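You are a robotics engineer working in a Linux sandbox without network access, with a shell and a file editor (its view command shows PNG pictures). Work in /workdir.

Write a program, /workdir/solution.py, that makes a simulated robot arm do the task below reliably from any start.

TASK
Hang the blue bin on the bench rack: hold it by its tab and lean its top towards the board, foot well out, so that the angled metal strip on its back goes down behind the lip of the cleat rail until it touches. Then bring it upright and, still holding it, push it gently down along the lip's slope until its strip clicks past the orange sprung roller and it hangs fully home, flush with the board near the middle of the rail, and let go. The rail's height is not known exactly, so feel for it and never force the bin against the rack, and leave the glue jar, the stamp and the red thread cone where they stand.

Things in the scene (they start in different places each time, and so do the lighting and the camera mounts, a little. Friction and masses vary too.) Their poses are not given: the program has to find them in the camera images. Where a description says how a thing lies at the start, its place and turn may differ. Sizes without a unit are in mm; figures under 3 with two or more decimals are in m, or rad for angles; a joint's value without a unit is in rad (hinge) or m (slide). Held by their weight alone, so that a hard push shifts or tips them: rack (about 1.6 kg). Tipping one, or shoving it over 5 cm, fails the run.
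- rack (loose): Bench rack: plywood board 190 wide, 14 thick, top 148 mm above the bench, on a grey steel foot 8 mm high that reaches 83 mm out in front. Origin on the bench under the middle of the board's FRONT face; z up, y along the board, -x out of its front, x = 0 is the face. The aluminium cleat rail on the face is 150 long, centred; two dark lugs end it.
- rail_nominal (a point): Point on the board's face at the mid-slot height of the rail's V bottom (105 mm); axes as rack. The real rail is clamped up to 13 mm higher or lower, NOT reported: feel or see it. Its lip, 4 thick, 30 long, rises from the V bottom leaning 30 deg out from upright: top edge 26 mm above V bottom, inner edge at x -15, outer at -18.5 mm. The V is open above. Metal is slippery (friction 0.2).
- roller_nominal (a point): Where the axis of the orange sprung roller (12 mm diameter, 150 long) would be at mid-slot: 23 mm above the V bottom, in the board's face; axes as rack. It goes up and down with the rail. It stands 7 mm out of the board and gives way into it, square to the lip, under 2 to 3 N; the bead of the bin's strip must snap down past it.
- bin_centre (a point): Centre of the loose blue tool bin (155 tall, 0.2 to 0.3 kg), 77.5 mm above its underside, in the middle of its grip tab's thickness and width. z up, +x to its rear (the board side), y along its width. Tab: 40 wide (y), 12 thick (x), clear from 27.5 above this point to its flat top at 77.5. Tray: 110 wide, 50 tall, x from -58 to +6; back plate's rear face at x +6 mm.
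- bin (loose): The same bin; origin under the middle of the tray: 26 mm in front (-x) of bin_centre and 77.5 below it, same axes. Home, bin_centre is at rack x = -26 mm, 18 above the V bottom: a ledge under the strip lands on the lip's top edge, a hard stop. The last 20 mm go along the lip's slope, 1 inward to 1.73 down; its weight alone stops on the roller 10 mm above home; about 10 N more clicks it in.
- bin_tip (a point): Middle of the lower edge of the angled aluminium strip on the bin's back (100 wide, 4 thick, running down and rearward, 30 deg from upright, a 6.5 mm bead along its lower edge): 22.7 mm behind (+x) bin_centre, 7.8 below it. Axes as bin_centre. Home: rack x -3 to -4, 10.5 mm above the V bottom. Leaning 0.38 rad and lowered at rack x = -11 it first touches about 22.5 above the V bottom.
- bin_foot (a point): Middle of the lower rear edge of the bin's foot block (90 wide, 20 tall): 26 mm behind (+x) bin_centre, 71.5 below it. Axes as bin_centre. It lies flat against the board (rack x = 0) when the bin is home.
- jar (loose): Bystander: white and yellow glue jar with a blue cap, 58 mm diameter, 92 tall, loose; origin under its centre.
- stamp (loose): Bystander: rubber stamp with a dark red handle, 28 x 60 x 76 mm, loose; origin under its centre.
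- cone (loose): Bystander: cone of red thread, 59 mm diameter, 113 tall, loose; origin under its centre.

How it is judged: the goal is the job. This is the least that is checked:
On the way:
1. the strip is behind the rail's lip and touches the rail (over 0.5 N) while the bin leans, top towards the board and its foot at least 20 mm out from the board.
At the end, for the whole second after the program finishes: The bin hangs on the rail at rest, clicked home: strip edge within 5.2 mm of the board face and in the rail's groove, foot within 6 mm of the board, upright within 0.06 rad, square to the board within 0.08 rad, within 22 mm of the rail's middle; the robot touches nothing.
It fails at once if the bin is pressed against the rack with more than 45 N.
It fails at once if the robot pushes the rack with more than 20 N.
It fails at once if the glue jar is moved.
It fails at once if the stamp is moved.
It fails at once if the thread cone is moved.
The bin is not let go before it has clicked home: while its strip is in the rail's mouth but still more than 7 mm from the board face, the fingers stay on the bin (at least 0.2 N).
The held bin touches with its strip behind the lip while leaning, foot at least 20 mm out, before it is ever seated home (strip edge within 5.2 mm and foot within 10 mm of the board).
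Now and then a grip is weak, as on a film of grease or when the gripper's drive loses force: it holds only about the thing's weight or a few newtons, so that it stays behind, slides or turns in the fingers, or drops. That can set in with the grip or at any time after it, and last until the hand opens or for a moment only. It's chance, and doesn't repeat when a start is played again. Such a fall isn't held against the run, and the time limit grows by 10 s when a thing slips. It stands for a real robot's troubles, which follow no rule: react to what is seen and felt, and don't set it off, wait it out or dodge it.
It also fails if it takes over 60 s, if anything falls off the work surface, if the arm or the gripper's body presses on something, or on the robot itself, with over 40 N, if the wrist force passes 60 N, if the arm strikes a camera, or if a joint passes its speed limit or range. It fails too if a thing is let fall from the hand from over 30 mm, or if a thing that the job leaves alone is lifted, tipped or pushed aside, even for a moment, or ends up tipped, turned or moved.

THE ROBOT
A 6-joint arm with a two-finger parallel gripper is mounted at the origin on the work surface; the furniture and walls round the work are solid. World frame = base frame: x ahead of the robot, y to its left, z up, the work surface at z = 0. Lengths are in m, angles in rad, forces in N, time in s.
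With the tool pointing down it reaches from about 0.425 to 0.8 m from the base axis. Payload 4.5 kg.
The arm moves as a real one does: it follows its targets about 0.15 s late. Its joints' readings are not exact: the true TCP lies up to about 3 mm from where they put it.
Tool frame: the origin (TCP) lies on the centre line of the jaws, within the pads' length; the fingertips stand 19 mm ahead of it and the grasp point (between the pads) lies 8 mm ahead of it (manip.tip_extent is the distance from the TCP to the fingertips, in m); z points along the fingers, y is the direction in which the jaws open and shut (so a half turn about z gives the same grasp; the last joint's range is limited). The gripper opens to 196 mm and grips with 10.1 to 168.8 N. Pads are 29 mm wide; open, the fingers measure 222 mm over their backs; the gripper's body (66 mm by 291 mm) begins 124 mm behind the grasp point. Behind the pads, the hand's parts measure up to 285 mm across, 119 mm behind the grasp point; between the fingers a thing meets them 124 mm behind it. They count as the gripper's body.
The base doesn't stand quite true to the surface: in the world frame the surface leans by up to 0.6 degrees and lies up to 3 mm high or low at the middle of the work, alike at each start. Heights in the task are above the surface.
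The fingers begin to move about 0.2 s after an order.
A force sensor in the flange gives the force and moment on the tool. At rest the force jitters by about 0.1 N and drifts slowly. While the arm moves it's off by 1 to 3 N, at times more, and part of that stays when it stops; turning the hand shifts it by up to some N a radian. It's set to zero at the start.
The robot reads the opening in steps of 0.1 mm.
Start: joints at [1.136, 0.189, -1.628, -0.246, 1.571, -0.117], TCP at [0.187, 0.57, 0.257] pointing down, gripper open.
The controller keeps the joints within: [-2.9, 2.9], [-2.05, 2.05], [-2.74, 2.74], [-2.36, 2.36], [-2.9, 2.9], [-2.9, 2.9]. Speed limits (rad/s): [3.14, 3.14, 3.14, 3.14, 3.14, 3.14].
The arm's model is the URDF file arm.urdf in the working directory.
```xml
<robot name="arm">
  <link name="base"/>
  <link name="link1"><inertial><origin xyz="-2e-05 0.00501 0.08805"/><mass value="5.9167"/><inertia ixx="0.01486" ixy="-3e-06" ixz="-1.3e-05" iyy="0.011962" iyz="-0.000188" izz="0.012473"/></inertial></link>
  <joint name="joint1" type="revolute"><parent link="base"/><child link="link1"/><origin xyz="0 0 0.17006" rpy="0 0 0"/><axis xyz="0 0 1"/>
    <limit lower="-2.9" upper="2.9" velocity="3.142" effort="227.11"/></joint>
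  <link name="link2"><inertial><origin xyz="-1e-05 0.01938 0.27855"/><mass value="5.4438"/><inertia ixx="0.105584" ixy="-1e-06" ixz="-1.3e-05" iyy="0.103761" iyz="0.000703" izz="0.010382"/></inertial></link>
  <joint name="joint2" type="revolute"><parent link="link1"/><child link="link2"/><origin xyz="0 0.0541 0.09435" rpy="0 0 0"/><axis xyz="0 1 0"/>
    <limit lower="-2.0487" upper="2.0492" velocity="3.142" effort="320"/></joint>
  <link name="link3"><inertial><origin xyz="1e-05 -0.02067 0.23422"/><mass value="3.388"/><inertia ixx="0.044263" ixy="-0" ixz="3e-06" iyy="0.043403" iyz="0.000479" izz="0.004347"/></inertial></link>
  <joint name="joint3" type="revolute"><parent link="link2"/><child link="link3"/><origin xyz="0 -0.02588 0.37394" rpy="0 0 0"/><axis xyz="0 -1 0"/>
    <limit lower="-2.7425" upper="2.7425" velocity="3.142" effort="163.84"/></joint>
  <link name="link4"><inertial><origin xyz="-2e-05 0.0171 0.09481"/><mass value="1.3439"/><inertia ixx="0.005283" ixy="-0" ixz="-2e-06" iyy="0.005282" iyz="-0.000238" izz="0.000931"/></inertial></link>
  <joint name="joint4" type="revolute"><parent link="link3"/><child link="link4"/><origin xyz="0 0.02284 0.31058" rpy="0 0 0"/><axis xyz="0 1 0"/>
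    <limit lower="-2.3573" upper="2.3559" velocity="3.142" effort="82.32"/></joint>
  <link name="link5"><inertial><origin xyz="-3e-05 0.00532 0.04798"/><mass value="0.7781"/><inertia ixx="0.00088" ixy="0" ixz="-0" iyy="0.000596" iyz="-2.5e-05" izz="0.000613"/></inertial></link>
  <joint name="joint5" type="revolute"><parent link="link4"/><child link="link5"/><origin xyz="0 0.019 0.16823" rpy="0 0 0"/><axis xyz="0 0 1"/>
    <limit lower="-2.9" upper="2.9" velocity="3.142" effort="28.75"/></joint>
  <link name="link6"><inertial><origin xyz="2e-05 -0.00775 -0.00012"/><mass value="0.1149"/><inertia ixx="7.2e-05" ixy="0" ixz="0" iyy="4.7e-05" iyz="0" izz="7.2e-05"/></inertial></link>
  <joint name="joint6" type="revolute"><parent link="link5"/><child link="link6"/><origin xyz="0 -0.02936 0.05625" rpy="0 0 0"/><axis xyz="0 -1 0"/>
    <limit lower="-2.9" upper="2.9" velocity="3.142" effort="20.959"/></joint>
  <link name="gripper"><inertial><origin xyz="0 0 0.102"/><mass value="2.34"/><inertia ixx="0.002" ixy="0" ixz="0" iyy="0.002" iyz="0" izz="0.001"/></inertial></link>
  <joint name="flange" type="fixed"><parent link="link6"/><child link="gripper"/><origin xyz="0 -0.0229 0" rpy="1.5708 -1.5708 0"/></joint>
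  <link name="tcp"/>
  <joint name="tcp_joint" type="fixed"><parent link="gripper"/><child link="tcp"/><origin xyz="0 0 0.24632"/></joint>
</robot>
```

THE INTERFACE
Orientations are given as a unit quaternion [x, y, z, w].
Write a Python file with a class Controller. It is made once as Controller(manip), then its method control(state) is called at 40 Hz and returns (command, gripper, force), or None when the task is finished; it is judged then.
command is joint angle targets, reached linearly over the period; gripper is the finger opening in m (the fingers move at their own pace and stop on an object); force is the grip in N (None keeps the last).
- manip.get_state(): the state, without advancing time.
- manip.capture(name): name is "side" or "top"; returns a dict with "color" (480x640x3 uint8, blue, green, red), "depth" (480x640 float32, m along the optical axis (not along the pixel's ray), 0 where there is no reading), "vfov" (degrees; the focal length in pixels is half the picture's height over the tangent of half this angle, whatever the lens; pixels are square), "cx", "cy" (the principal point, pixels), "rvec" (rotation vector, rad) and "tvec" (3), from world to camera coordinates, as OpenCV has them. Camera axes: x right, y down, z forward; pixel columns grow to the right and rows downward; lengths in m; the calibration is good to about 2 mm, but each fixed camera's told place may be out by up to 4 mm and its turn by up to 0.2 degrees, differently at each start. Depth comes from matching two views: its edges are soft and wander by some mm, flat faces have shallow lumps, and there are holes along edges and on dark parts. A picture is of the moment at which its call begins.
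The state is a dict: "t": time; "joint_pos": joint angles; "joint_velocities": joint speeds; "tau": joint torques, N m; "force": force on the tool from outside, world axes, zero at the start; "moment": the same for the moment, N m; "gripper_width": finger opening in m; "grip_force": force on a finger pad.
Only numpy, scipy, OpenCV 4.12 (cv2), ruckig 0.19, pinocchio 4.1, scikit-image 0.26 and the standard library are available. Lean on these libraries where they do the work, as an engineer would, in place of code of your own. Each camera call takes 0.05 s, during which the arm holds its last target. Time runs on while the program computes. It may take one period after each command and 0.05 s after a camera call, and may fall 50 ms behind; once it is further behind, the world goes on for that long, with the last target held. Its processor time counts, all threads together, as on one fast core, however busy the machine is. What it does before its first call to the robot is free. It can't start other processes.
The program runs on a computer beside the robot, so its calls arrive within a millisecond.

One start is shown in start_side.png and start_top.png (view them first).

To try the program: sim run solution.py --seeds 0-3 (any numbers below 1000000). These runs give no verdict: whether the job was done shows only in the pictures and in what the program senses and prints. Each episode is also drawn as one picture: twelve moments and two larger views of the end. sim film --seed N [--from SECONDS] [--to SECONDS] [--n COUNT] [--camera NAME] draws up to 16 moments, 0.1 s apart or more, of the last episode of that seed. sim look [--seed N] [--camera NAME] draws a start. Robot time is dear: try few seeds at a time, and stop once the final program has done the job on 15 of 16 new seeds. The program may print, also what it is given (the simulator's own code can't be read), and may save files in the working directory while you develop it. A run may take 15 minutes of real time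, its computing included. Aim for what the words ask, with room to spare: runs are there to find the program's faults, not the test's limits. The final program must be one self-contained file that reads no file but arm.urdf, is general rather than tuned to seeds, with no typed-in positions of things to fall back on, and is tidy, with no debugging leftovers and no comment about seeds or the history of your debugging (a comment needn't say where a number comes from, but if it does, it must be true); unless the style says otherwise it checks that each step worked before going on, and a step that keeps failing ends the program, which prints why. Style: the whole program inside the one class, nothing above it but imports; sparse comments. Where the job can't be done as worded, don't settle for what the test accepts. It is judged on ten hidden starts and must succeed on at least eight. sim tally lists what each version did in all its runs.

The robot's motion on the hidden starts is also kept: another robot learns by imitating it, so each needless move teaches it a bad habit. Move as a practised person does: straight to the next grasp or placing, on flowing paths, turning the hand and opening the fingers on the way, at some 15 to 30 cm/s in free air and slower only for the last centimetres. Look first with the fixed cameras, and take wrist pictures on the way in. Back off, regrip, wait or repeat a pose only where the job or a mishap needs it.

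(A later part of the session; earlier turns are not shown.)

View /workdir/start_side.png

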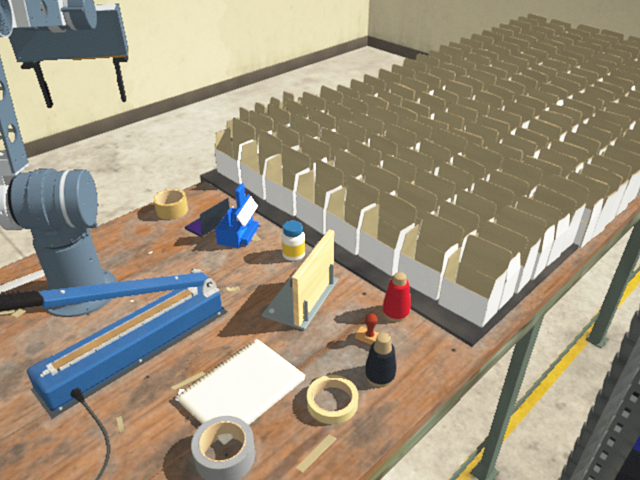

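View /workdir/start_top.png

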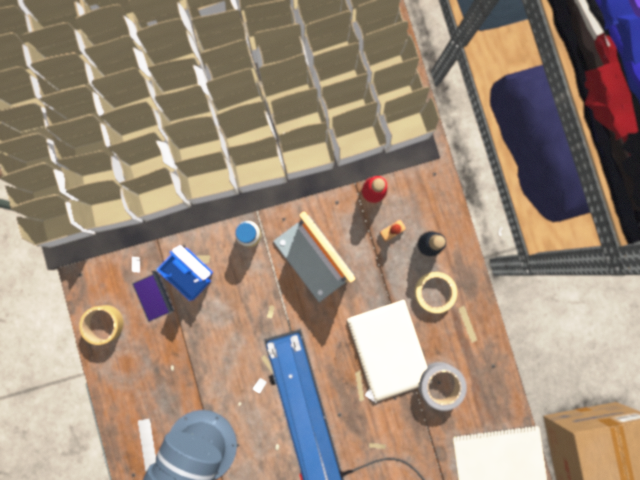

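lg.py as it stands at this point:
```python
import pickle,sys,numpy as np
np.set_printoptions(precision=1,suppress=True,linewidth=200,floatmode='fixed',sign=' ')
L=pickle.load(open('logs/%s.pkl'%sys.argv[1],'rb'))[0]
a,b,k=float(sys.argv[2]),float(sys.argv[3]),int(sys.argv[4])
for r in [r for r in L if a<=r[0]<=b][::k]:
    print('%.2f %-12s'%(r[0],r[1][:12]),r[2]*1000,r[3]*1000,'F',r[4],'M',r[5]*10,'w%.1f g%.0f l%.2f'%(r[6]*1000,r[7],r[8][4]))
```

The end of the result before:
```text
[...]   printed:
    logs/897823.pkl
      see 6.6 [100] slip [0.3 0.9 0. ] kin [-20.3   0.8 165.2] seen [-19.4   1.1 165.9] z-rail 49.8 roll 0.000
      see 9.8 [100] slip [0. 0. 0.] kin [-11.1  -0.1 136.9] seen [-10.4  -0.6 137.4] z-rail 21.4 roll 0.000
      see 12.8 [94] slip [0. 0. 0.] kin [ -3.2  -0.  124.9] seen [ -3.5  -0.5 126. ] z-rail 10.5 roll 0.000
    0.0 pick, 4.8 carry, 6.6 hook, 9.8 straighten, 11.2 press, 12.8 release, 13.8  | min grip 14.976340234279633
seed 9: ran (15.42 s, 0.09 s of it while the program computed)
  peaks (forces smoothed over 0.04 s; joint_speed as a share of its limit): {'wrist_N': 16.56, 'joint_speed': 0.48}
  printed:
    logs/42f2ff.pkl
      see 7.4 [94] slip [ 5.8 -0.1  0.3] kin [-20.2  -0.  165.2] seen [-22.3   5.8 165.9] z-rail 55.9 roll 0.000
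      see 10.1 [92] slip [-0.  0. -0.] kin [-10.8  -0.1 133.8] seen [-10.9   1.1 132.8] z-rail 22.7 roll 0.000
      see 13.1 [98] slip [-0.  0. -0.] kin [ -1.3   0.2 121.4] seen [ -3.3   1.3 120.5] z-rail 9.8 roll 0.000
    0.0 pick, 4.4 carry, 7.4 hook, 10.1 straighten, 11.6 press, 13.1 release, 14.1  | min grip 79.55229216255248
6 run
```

```bash
cd /workdir; python3 lg.py 897823 7.3 13.2 3; echo; python3 lg.py d5d6e1 7.2 11.8 3; python3 - <<'E'
import pickle
for n in '897823 d5d6e1 9e42a6'.split():
    L=pickle.load(open('/workdir/logs/%s.pkl'%n,'rb'))[0]
    print([(round(l[0],2),round(l[7])) for l in L if l[1][:4] in('carr','hook','stra','pres') and l[7]<74])
E
```

```text
7.32 hook/lower   [ -9.0  -0.0 145.9] [ -9.1   0.1 147.4] F [-1.3  0.6 -2.1] M [ -0.0 -13.5  -0.3] w11.7 g80 l0.39
7.39 hook/lower   [ -9.0  -0.0 145.2] [ -8.9   0.0 146.8] F [-1.1 -0.1 -1.3] M [ -0.2 -13.5  -0.2] w11.7 g80 l0.39
7.47 hook/lower   [ -9.0  -0.0 144.5] [ -8.9  -0.0 146.1] F [-1.7  0.9 -1.1] M [ -0.2 -13.4  -0.4] w11.7 g80 l0.39
7.54 hook/lower   [ -9.0  -0.0 143.9] [ -9.0  -0.0 145.4] F [-1.3  0.6 -0.9] M [ -0.2 -13.3  -0.3] w11.7 g80 l0.39
7.62 hook/lower   [ -9.0  -0.0 143.2] [ -9.0  -0.0 144.7] F [-1.7  0.6 -0.8] M [ -0.3 -13.3  -0.3] w11.7 g80 l0.39
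7.69 hook/lower   [ -9.0  -0.0 142.5] [ -9.0  -0.0 144.0] F [-1.7  0.4 -1.1] M [ -0.1 -13.3  -0.4] w11.7 g80 l0.39
7.77 hook/lower   [ -9.0  -0.0 141.8] [ -9.0  -0.0 143.3] F [-2.0  1.0 -1.2] M [ -0.2 -13.4  -0.4] w11.7 g80 l0.39
7.84 hook/lower   [ -9.0  -0.0 141.2] [ -9.0  -0.0 142.7] F [-1.9  0.5 -1.0] M [ -0.1 -13.3  -0.3] w11.7 g80 l0.39
7.92 hook/lower   [ -9.0  -0.0 140.5] [ -9.0   0.0 142.0] F [-1.3  0.5 -1.4] M [ -0.2 -13.4  -0.3] w11.7 g80 l0.39
7.99 hook/lower   [ -9.0  -0.0 139.8] [ -9.0  -0.0 141.3] F [-1.4  0.7 -1.0] M [ -0.2 -13.4  -0.2] w11.7 g80 l0.39
8.07 hook/settle/ [ -9.0   0.0 139.3] [ -9.0  -0.0 140.6] F [-2.4  0.2  0.7] M [-0.8 -7.1 -0.7] w11.7 g80 l0.39
8.14 hook/settle/ [ -9.3   0.0 139.3] [ -9.3  -0.0 140.0] F [-4.9  0.3  1.9] M [-0.9  1.2 -1.1] w11.7 g80 l0.39
8.22 hook/settle/ [ -9.7  -0.0 139.3] [ -9.5  -0.0 139.5] F [-5.1  0.0  1.9] M [-1.1  1.8 -1.2] w11.7 g80 l0.39
8.29 hook/settle/ [-10.0  -0.0 139.3] [ -9.8  -0.1 138.9] F [-5.1  0.3  1.3] M [-1.0  1.3 -1.2] w11.7 g80 l0.39
8.37 hook/settle/ [-10.4  -0.0 139.3] [-10.1  -0.0 138.4] F [-5.0  0.7  0.2] M [-0.9 -0.2 -1.2] w11.7 g80 l0.39
8.44 hook/settle/ [-10.7  -0.0 139.2] [-10.4  -0.0 138.3] F [-4.3  0.9 -0.0] M [-0.2 -2.9 -1.4] w11.7 g80 l0.39
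8.52 hook/settle/ [-10.9  -0.0 139.1] [-10.5  -0.0 138.4] F [-3.2  0.8 -1.0] M [-0.2 -7.9 -1.0] w11.7 g80 l0.39
8.59 hook/settle/ [-11.0  -0.0 138.8] [-10.5  -0.1 138.7] F [-2.0  0.2 -1.4] M [ -0.2 -11.2  -0.5] w11.7 g80 l0.39
8.67 hook/settle/ [-11.1  -0.0 138.6] [-10.5  -0.1 138.8] F [-1.4  0.5 -1.4] M [ -0.1 -13.2  -0.2] w11.7 g80 l0.39
8.74 hook/settle/ [-11.1  -0.0 138.4] [-10.7  -0.1 138.7] F [-1.8  0.7 -1.3] M [ -0.1 -13.4  -0.4] w11.7 g80 l0.39
8.82 hook/settle/ [-11.1  -0.0 138.2] [-10.8  -0.1 138.6] F [-1.6  1.0 -1.5] M [ -0.1 -13.4  -0.3] w11.7 g80 l0.39
8.89 hook/settle/ [-11.1  -0.0 138.0] [-10.9  -0.1 138.4] F [-1.7  1.1 -1.5] M [ -0.1 -13.3  -0.4] w11.7 g80 l0.39
8.97 hook/settle/ [-11.2  -0.0 137.7] [-11.0  -0.0 138.2] F [-1.6  1.3 -1.2] M [ -0.1 -13.4  -0.4] w11.7 g80 l0.39
9.04 hook/settle/ [-11.2  -0.0 137.5] [-11.1  -0.0 138.0] F [-1.1  1.2 -1.6] M [ -0.1 -13.5  -0.3] w11.7 g80 l0.39
9.12 hook/settle/ [-11.2  -0.0 137.3] [-11.1  -0.1 137.8] F [-0.8  0.8 -1.5] M [ -0.1 -13.4  -0.2] w11.7 g80 l0.39
9.19 hook/settle/ [-11.1  -0.0 137.0] [-11.2  -0.0 137.5] F [-0.9  1.0 -1.7] M [  0.0 -13.6  -0.3] w11.7 g80 l0.39
9.27 hook/settle/ [-11.1  -0.0 136.8] [-11.1  -0.1 137.4] F [-1.3  0.8 -1.1] M [  0.1 -13.3  -0.6] w11.7 g80 l0.39
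9.34 hook/settle/ [-11.2  -0.0 136.6] [-11.0  -0.1 137.2] F [-1.6  0.8 -0.2] M [  0.1 -11.7  -1.0] w11.7 g80 l0.39
9.42 hook/settle/ [-11.3   0.0 136.6] [-11.0  -0.1 137.1] F [-2.0  0.8  1.0] M [-0.1 -9.1 -1.5] w11.7 g80 l0.39
9.49 hook/settle/ [-11.4  -0.0 136.6] [-10.9  -0.0 137.0] F [-2.7  0.9  2.5] M [-0.2 -7.8 -1.7] w11.7 g80 l0.39
9.57 hook/settle/ [-11.6  -0.0 136.6] [-11.0  -0.0 137.0] F [-2.0  1.0  2.7] M [-0.3 -8.8 -1.9] w11.7 g80 l0.39
9.64 hook/settle/ [-11.7  -0.0 136.6] [-11.0  -0.0 137.0] F [-1.4  0.7  2.6] M [ -0.4 -11.0  -1.6] w11.7 g80 l0.39
9.72 hook/settle/ [-11.7  -0.0 136.6] [-11.0  -0.0 137.0] F [-0.4  0.5  2.9] M [ -0.6 -13.6  -1.6] w11.7 g80 l0.39
9.79 straighten/f [-11.7  -0.0 136.6] [-11.1  -0.1 136.9] F [ 0.5  1.0  2.9] M [  0.6 -15.6  -1.9] w11.7 g80 l0.39
9.92 straighten/f [-11.6  -0.0 136.6] [-11.1  -0.1 136.9] F [ 1.3  1.2  3.2] M [  0.5 -17.7  -2.0] w11.7 g80 l0.39
9.99 straighten/f [-11.4  -0.0 136.7] [-11.1  -0.1 136.9] F [ 1.6  1.1  4.3] M [  1.1 -17.1  -2.0] w11.7 g80 l0.38
10.07 straighten/f [-11.3   0.0 136.8] [-11.1  -0.1 136.9] F [ 1.2  0.9  5.4] M [  1.3 -16.0  -2.2] w11.7 g80 l0.36
10.14 straighten/f [-11.1  -0.0 137.0] [-11.1  -0.1 136.9] F [ 1.9  0.8  5.2] M [  1.1 -15.8  -2.0] w11.7 g80 l0.35
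10.22 straighten/f [-10.9   0.0 137.1] [-11.0  -0.1 136.9] F [ 2.1  0.8  3.4] M [  1.0 -17.5  -1.8] w11.7 g80 l0.32
10.29 straighten/f [-10.6   0.0 137.1] [-10.9  -0.1 136.9] F [ 1.4  1.0  3.8] M [  0.9 -16.5  -1.7] w11.7 g80 l0.30
10.37 straighten/f [-10.4   0.0 137.1] [-10.8  -0.1 136.9] F [ 1.3  0.8  2.6] M [  0.8 -15.1  -1.8] w11.7 g80 l0.27
10.44 straighten/f [-10.2   0.0 137.1] [-10.7  -0.1 136.8] F [ 0.6  0.7  2.5] M [  0.7 -13.7  -2.0] w11.7 g80 l0.23
10.52 straighten/f [-10.0   0.0 137.1] [-10.6  -0.1 136.8] F [ 0.4  0.6  2.3] M [  0.7 -12.4  -1.8] w11.7 g80 l0.20
10.59 straighten/f [ -9.9   0.0 137.1] [-10.4  -0.1 136.7] F [-0.1  1.0  2.2] M [  0.6 -11.3  -1.9] w11.7 g80 l0.17
10.67 straighten/f [ -9.8   0.0 137.1] [-10.3  -0.1 136.7] F [-0.6  1.2  2.1] M [  0.7 -10.3  -1.9] w11.7 g80 l0.13
10.74 straighten/f [ -9.7   0.0 137.1] [-10.2  -0.1 136.7] F [ 0.4  0.8  1.9] M [ 0.5 -9.3 -2.0] w11.7 g80 l0.10
10.82 straighten/f [ -9.6   0.0 137.1] [-10.0  -0.2 136.7] F [-0.1  0.5  1.2] M [ 0.6 -9.4 -1.9] w11.7 g80 l0.08
10.89 straighten/f [ -9.5   0.0 137.1] [ -9.9  -0.2 136.7] F [ 0.0  0.3  1.0] M [ 0.6 -9.9 -1.8] w11.7 g80 l0.05
10.97 straighten/f [ -9.4   0.0 137.1] [ -9.9  -0.1 136.7] F [-0.7  0.3  1.0] M [  0.5 -10.3  -1.8] w11.7 g80 l0.03
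11.04 straighten/f [ -9.4   0.0 137.1] [ -9.8  -0.2 136.7] F [-0.3  0.4  0.3] M [  0.5 -10.8  -1.7] w11.7 g80 l0.02
11.12 straighten/f [ -9.3   0.0 137.1] [ -9.9  -0.2 136.7] F [-0.2  0.5 -0.9] M [-1.1 -9.8 -2.0] w11.9 g26 l0.01
11.19 straighten/f [ -9.3   0.0 137.1] [ -9.9  -0.3 136.6] F [-0.8  0.5 -0.2] M [-0.9 -8.4 -1.4] w11.9 g15 l0.00
11.27 press/feel   [ -9.0   0.0 136.6] [ -9.9  -0.3 136.6] F [-0.9  0.8 -0.3] M [-1.1 -8.0 -1.4] w11.9 g15 l0.00
11.34 press/feel   [ -8.6   0.0 135.9] [ -9.7  -0.2 136.6] F [-1.0  0.3  0.7] M [-1.1 -5.1 -1.6] w11.9 g15 l0.00
11.42 press/feel   [ -8.4   0.0 135.3] [ -9.5  -0.1 136.2] F [-3.1  0.7  0.6] M [-0.2  0.8 -2.2] w11.9 g15 l0.00
11.49 press/feel   [ -8.2   0.0 134.6] [ -9.2  -0.1 136.1] F [-3.9  0.7  0.0] M [ 0.0  5.2 -2.1] w11.9 g15 l0.00
11.57 press/feel   [ -8.1   0.0 133.9] [ -9.0  -0.0 135.6] F [-3.5  0.5 -0.1] M [-0.1  4.9 -2.0] w11.9 g15 l0.00
11.64 press/feel   [ -7.9   0.0 133.2] [ -8.6  -0.1 134.9] F [-3.3  0.4 -0.3] M [-0.1  3.9 -1.8] w11.9 g15 l0.00
11.72 press/feel   [ -7.7   0.0 132.6] [ -8.2  -0.0 134.3] F [-3.4  0.5  0.2] M [ 0.0  2.6 -1.7] w11.7 g80 l0.00
11.79 press/feel   [ -7.5   0.0 131.9] [ -7.8   0.0 133.7] F [-2.6  0.3  0.6] M [ 0.2  0.7 -1.7] w11.7 g80 l0.00
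11.87 press/feel   [ -7.3   0.0 131.2] [ -7.5  -0.0 133.1] F [-2.3  0.3  0.4] M [ 0.4 -1.2 -1.8] w11.7 g80 l0.00
11.94 press/feel   [ -7.0   0.0 130.5] [ -7.2  -0.1 132.4] F [-1.5  0.6  0.5] M [ 0.5 -3.1 -1.5] w11.7 g80 l0.00
12.02 press/feel   [ -6.7   0.0 129.9] [ -6.9  -0.0 131.8] F [-0.8  0.4  1.0] M [ 0.6 -5.0 -1.3] w11.7 g80 l0.00
12.09 press/feel   [ -6.3   0.0 129.2] [ -6.5  -0.1 131.2] F [-0.8  0.2  0.7] M [ 1.0 -6.8 -1.4] w11.7 g80 l0.00
12.17 press/feel   [ -5.9   0.0 128.5] [ -6.2  -0.1 130.5] F [-0.3  0.1  1.6] M [ 1.0 -8.8 -1.2] w11.7 g80 l0.00
12.24 press/feel   [ -5.5   0.0 127.8] [ -5.8  -0.1 129.8] F [ 0.7  0.7  1.7] M [  0.9 -10.7  -1.3] w11.7 g80 l0.00
12.32 press/feel   [ -5.0   0.0 127.2] [ -5.4  -0.2 129.1] F [ 1.1  0.9  2.0] M [  0.8 -12.6  -1.1] w11.7 g80 l0.00
12.39 press/feel   [ -4.5   0.0 126.5] [ -5.0  -0.2 128.5] F [ 2.2  0.9  1.9] M [  0.8 -14.2  -1.1] w11.7 g80 l0.00
12.47 press/feel   [ -4.0   0.0 125.8] [ -4.7  -0.2 127.6] F [ 1.7  1.0  1.7] M [  0.3 -13.0  -0.8] w11.7 g80 l0.00
12.54 press/feel   [ -3.5   0.0 125.1] [ -4.6  -0.2 126.5] F [ 1.1  0.9  0.2] M [ -0.0 -11.7  -0.6] w11.7 g80 l0.00
12.62 press/feel   [ -3.1   0.0 124.5] [ -4.2  -0.2 125.7] F [ 1.0  0.8 -0.2] M [ -0.6 -11.5  -0.7] w11.7 g80 l0.00
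12.69 press/feel   [ -3.1   0.0 123.8] [ -3.8  -0.1 125.1] F [-4.4  1.2  8.1] M [-1.1  5.8 -1.6] w11.7 g80 l0.00
12.77 release/wait [ -3.9  -0.1 125.8] [ -3.2  -0.0 124.9] F [-9.2  1.3 14.6] M [-2.9 23.1 -2.4] w11.7 g80 l-0.00
12.89 release/wait [ -3.9  -0.1 125.8] [ -3.3  -0.1 125.0] F [-4.3  0.5  7.5] M [-4.5  7.1 -1.7] w11.7 g80 l-0.00
12.97 release/wait [ -3.9  -0.1 125.8] [ -3.5  -0.1 125.0] F [-2.5  0.5  5.6] M [-4.8  0.2 -1.0] w11.7 g80 l-0.00
13.04 release/wait [ -3.9  -0.1 125.8] [ -3.7  -0.1 124.9] F [-2.2  1.6 -0.2] M [ 0.7 -0.5 -0.5] w13.3 g0 l-0.00
13.12 release/swee [ -3.9  -0.1 126.0] [ -4.5  -0.0 124.4] F [-3.1  0.9 -0.5] M [ 0.3 -0.0 -0.4] w20.1 g0 l-0.00
13.19 release/swee [ -3.9  -0.1 128.5] [ -4.6  -0.0 124.4] F [-2.6  1.0 -0.5] M [ 0.0 -0.4 -0.6] w21.6 g0 l-0.00

7.21 hook/lower   [ -9.0  -0.0 145.2] [ -8.9  -0.0 146.8] F [ 1.7 -0.7 -2.7] M [  0.2 -14.4  -0.2] w11.7 g80 l0.39
7.28 hook/lower   [ -9.0  -0.0 144.5] [ -8.9   0.0 146.1] F [ 2.0 -0.6 -2.8] M [  0.1 -14.5  -0.2] w11.7 g80 l0.39
7.36 hook/lower   [ -9.0  -0.0 143.8] [ -8.9  -0.0 145.4] F [ 1.8 -0.3 -3.0] M [  0.1 -14.5  -0.2] w11.7 g80 l0.39
7.43 hook/lower   [ -9.0  -0.0 143.2] [ -8.9  -0.0 144.7] F [ 1.9 -0.3 -2.4] M [  0.2 -14.4  -0.2] w11.7 g80 l0.39
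7.51 hook/lower   [ -9.0  -0.0 142.5] [ -9.0  -0.0 144.0] F [ 1.6 -1.0 -2.6] M [  0.1 -14.4  -0.0] w11.7 g80 l0.39
7.58 hook/lower   [ -9.0  -0.0 141.8] [ -9.0  -0.1 143.3] F [ 1.9 -0.8 -2.7] M [ -0.0 -14.5  -0.0] w11.7 g80 l0.39
7.66 hook/lower   [ -9.0  -0.0 141.1] [ -9.0  -0.0 142.6] F [ 2.0  0.0 -2.9] M [  0.0 -14.4  -0.2] w11.7 g80 l0.39
7.73 hook/lower   [ -9.0  -0.0 140.5] [ -8.9  -0.1 142.0] F [ 1.7 -0.3 -2.7] M [ -0.1 -14.3  -0.1] w11.7 g80 l0.39
7.81 hook/lower   [ -9.0  -0.0 139.8] [ -9.0  -0.0 141.2] F [ 1.9 -0.2 -2.7] M [  0.1 -14.5  -0.2] w11.7 g80 l0.39
7.88 hook/lower   [ -9.0  -0.0 139.1] [ -9.0  -0.0 140.6] F [ 1.0 -0.6 -2.1] M [ -0.2 -11.4  -0.5] w11.7 g80 l0.39
7.96 hook/lower   [ -9.0  -0.0 138.4] [ -9.2  -0.0 139.9] F [ 0.0 -0.7 -1.8] M [-0.6 -7.8 -0.9] w11.7 g80 l0.39
8.03 hook/settle/ [ -9.1  -0.0 137.9] [ -9.3  -0.1 139.1] F [ 0.2 -0.9 -0.6] M [-0.8 -4.8 -1.7] w11.7 g80 l0.39
8.11 hook/settle/ [ -9.2  -0.0 137.8] [ -9.0  -0.1 138.7] F [ 0.1 -0.9 -0.8] M [-0.9 -5.8 -1.7] w11.7 g80 l0.39
8.18 hook/settle/ [ -9.4  -0.0 137.7] [ -8.9  -0.0 138.3] F [ 1.1 -1.2 -0.5] M [-0.7 -7.8 -1.6] w11.7 g80 l0.39
8.26 hook/settle/ [ -9.5  -0.0 137.7] [ -8.9  -0.0 138.0] F [ 2.3 -1.4  0.2] M [-0.7 -9.9 -1.6] w11.7 g80 l0.39
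8.33 hook/settle/ [ -9.5  -0.0 137.7] [ -8.8  -0.0 137.8] F [ 3.3 -1.2  1.3] M [ -0.5 -12.1  -1.6] w11.7 g80 l0.39
8.46 straighten/f [ -9.4  -0.0 137.7] [ -8.8   0.0 137.6] F [ 4.5 -1.0  2.3] M [ -0.3 -14.5  -1.7] w11.7 g80 l0.39
8.53 straighten/f [ -9.3  -0.0 137.7] [ -8.8  -0.0 137.6] F [ 5.2 -1.1  3.2] M [ -0.2 -15.5  -1.7] w11.7 g80 l0.38
8.61 straighten/f [ -9.1  -0.0 137.8] [ -8.8  -0.0 137.6] F [ 5.9 -1.1  3.1] M [ -0.1 -16.7  -1.8] w11.7 g80 l0.37
8.68 straighten/f [ -8.8  -0.0 137.8] [ -8.8   0.0 137.6] F [ 5.4 -1.6  2.7] M [ -1.8 -17.1  -1.1] w11.7 g80 l0.36
8.76 straighten/f [ -8.5  -0.0 137.8] [ -8.8   0.0 137.6] F [ 5.6 -1.2  2.5] M [ -0.8 -17.4  -1.3] w11.7 g80 l0.34
8.83 straighten/f [ -8.3  -0.0 137.8] [ -8.7   0.1 137.5] F [ 4.5 -0.8  1.4] M [ -0.9 -16.7  -1.3] w11.7 g80 l0.31
8.91 straighten/f [ -8.1  -0.0 137.8] [ -8.5   0.0 137.5] F [ 4.5 -0.6  1.6] M [ -0.8 -14.7  -1.6] w11.7 g80 l0.29
8.98 straighten/f [ -7.9  -0.0 137.8] [ -8.4   0.0 137.4] F [ 3.5 -0.4  1.7] M [ -0.9 -12.8  -1.6] w11.7 g80 l0.26
9.06 straighten/f [ -7.7  -0.0 137.8] [ -8.3   0.0 137.3] F [ 3.3 -0.5  0.7] M [ -1.0 -11.6  -1.8] w11.7 g80 l0.22
9.13 straighten/f [ -7.6  -0.0 137.8] [ -8.2   0.0 137.2] F [ 3.9 -1.0  0.9] M [ -0.8 -11.1  -1.9] w11.7 g80 l0.19
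9.21 straighten/f [ -7.5  -0.0 137.8] [ -8.0   0.1 137.2] F [ 3.5 -1.1 -0.2] M [ -0.6 -11.0  -1.8] w11.7 g80 l0.16
9.28 straighten/f [ -7.3  -0.0 137.8] [ -8.0   0.1 137.1] F [ 3.6 -1.4  0.0] M [ -0.6 -10.6  -1.9] w11.7 g80 l0.12
9.36 straighten/f [ -7.1  -0.0 137.8] [ -7.8   0.1 137.0] F [ 3.2 -1.6 -0.1] M [-0.2 -9.6 -2.2] w11.7 g80 l0.09
9.43 straighten/f [ -7.1  -0.0 137.8] [ -7.7   0.1 137.0] F [ 2.4 -1.6  0.1] M [-0.1 -8.4 -2.3] w11.7 g80 l0.07
9.51 straighten/f [ -7.0  -0.0 137.8] [ -7.7   0.1 137.0] F [ 2.6 -0.9  0.2] M [ 0.2 -7.6 -2.6] w11.7 g80 l0.04
9.58 straighten/f [ -7.0  -0.0 137.8] [ -7.6   0.1 137.0] F [ 2.4 -0.2  0.0] M [ 0.5 -6.9 -2.6] w11.7 g80 l0.03
9.66 straighten/f [ -7.0  -0.0 137.8] [ -7.5   0.1 137.1] F [ 2.7 -1.0  0.8] M [ 0.6 -6.5 -2.7] w11.7 g80 l0.01
9.73 straighten/f [ -7.0  -0.0 137.8] [ -7.5   0.1 137.1] F [ 2.8 -1.7 -0.4] M [ 0.7 -6.7 -2.8] w11.7 g80 l0.00
9.81 straighten/f [ -7.0  -0.0 137.8] [ -7.7   0.2 137.1] F [ 3.0 -0.9  0.3] M [ 1.2 -6.3 -2.5] w11.7 g80 l0.00
9.88 press/feel   [ -6.6  -0.0 137.1] [ -7.6   0.1 137.2] F [ 2.9 -0.3 -0.1] M [ 1.8 -5.4 -2.3] w11.7 g80 l0.00
9.96 press/feel   [ -6.3  -0.0 136.5] [ -7.4   0.2 137.1] F [ 1.4 -0.2  1.4] M [ 1.3 -0.2 -2.3] w11.7 g80 l0.00
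10.03 press/feel   [ -6.0  -0.0 135.8] [ -7.2   0.1 136.8] F [ 0.7 -0.3  0.1] M [ 1.3  2.0 -2.3] w11.7 g80 l0.00
10.11 press/feel   [ -5.9  -0.0 135.1] [ -7.0   0.1 136.5] F [-0.9 -0.4 -0.6] M [ 0.6  5.9 -1.9] w11.7 g80 l0.00
10.18 press/feel   [ -5.7  -0.0 134.4] [ -6.7   0.1 136.0] F [-0.6 -1.1 -1.6] M [ 0.4  5.3 -1.9] w11.7 g80 l0.00
10.26 press/feel   [ -5.5  -0.0 133.8] [ -6.3   0.1 135.3] F [-0.6 -0.7 -1.8] M [ 0.5  4.6 -1.9] w11.7 g80 l0.00
10.33 press/feel   [ -5.3  -0.0 133.1] [ -5.9   0.1 134.7] F [ 0.3 -0.8 -1.5] M [ 0.6  3.1 -2.0] w11.7 g80 l0.00
10.41 press/feel   [ -5.1  -0.0 132.4] [ -5.7   0.1 134.0] F [ 0.4 -1.0 -1.1] M [ 0.7  1.9 -1.9] w11.7 g80 l0.00
10.48 press/feel   [ -4.8  -0.0 131.7] [ -5.3   0.1 133.4] F [ 0.5 -0.6 -0.9] M [ 0.9  0.4 -1.9] w11.7 g80 l0.00
10.56 press/feel   [ -4.6  -0.0 131.1] [ -4.9   0.2 132.8] F [ 1.2 -0.7 -0.6] M [ 0.9 -1.3 -1.8] w11.7 g80 l0.00
10.63 press/feel   [ -4.3  -0.0 130.4] [ -4.6   0.2 132.2] F [ 2.1 -1.0 -0.2] M [ 1.0 -3.2 -1.7] w11.7 g80 l0.00
10.71 press/feel   [ -3.9  -0.0 129.7] [ -4.3   0.3 131.6] F [ 2.6 -1.1 -0.1] M [ 0.9 -4.9 -1.5] w11.7 g80 l0.00
10.78 press/feel   [ -3.5  -0.0 129.0] [ -3.9   0.3 131.0] F [ 3.2 -1.1  0.2] M [ 1.3 -6.8 -1.7] w11.7 g80 l0.00
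10.86 press/feel   [ -3.1  -0.0 128.4] [ -3.5   0.3 130.3] F [ 3.6 -0.8  0.4] M [ 1.8 -8.3 -1.5] w11.7 g80 l0.00
10.93 press/feel   [ -2.6  -0.0 127.7] [ -3.1   0.2 129.6] F [ 4.1  0.2  0.5] M [ 2.2 -9.8 -1.5] w11.7 g80 l0.00
11.01 press/feel   [ -2.2  -0.0 127.0] [ -2.7   0.1 128.9] F [ 4.5  0.4 -0.2] M [  1.8 -11.2  -1.5] w11.7 g80 l0.00
11.08 press/feel   [ -1.6  -0.0 126.3] [ -2.3   0.1 128.2] F [ 4.6 -0.1  0.3] M [  1.7 -11.4  -1.9] w11.7 g80 l0.00
11.16 press/feel   [ -1.2  -0.0 125.7] [ -1.8   0.0 127.6] F [ 3.2 -0.2  4.2] M [ 1.5 -3.4 -3.1] w11.7 g80 l0.00
11.23 press        [ -1.8   0.1 128.0] [ -1.3   0.1 127.1] F [-4.5  0.1 14.3] M [ 0.6 20.1 -3.7] w11.7 g80 l-0.00
11.36 release/wait [ -1.8   0.1 128.0] [ -1.0   0.1 127.1] F [ 0.7 -0.8  8.8] M [-2.5  6.8 -2.1] w11.7 g80 l-0.00
11.43 release/wait [ -1.8   0.1 128.0] [ -1.2   0.0 127.2] F [ 6.4 -0.4  3.4] M [-0.0 -9.0 -1.8] w11.7 g80 l-0.00
11.51 release/wait [ -1.8   0.1 128.0] [ -1.4   0.0 127.2] F [ 6.7  0.7  2.9] M [  2.0 -10.2  -0.8] w11.7 g80 l-0.00
11.58 release/swee [ -1.8   0.1 128.0] [ -2.3  -0.1 126.7] F [ 2.1 -1.1 -0.4] M [-0.1 -0.4 -0.1] w18.6 g0 l-0.00
11.66 release/swee [ -1.8   0.1 129.4] [ -2.3  -0.1 126.8] F [ 2.2 -0.8  0.4] M [-0.1 -0.8 -0.1] w21.3 g0 l-0.00
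11.73 release/swee [ -1.8   0.1 134.6] [ -2.6  -0.1 127.1] F [ 2.3 -1.1 -0.3] M [-0.0 -0.8 -0.2] w21.8 g0 l-0.00
[(11.09, 60), (11.12, 26), (11.14, 18), (11.17, 16), (11.19, 15), (11.22, 15), (11.24, 15), (11.27, 15), (11.29, 15), (11.32, 15), (11.34, 15), (11.37, 15), (11.39, 15), (11.42, 15), (11.44, 15), (11.47, 15), (11.49, 15), (11.52, 15), (11.54, 15), (11.57, 15), (11.59, 15), (11.62, 15), (11.64, 15), (11.67, 15)]
[(4.53, 69)]
[(4.78, 68)]
```

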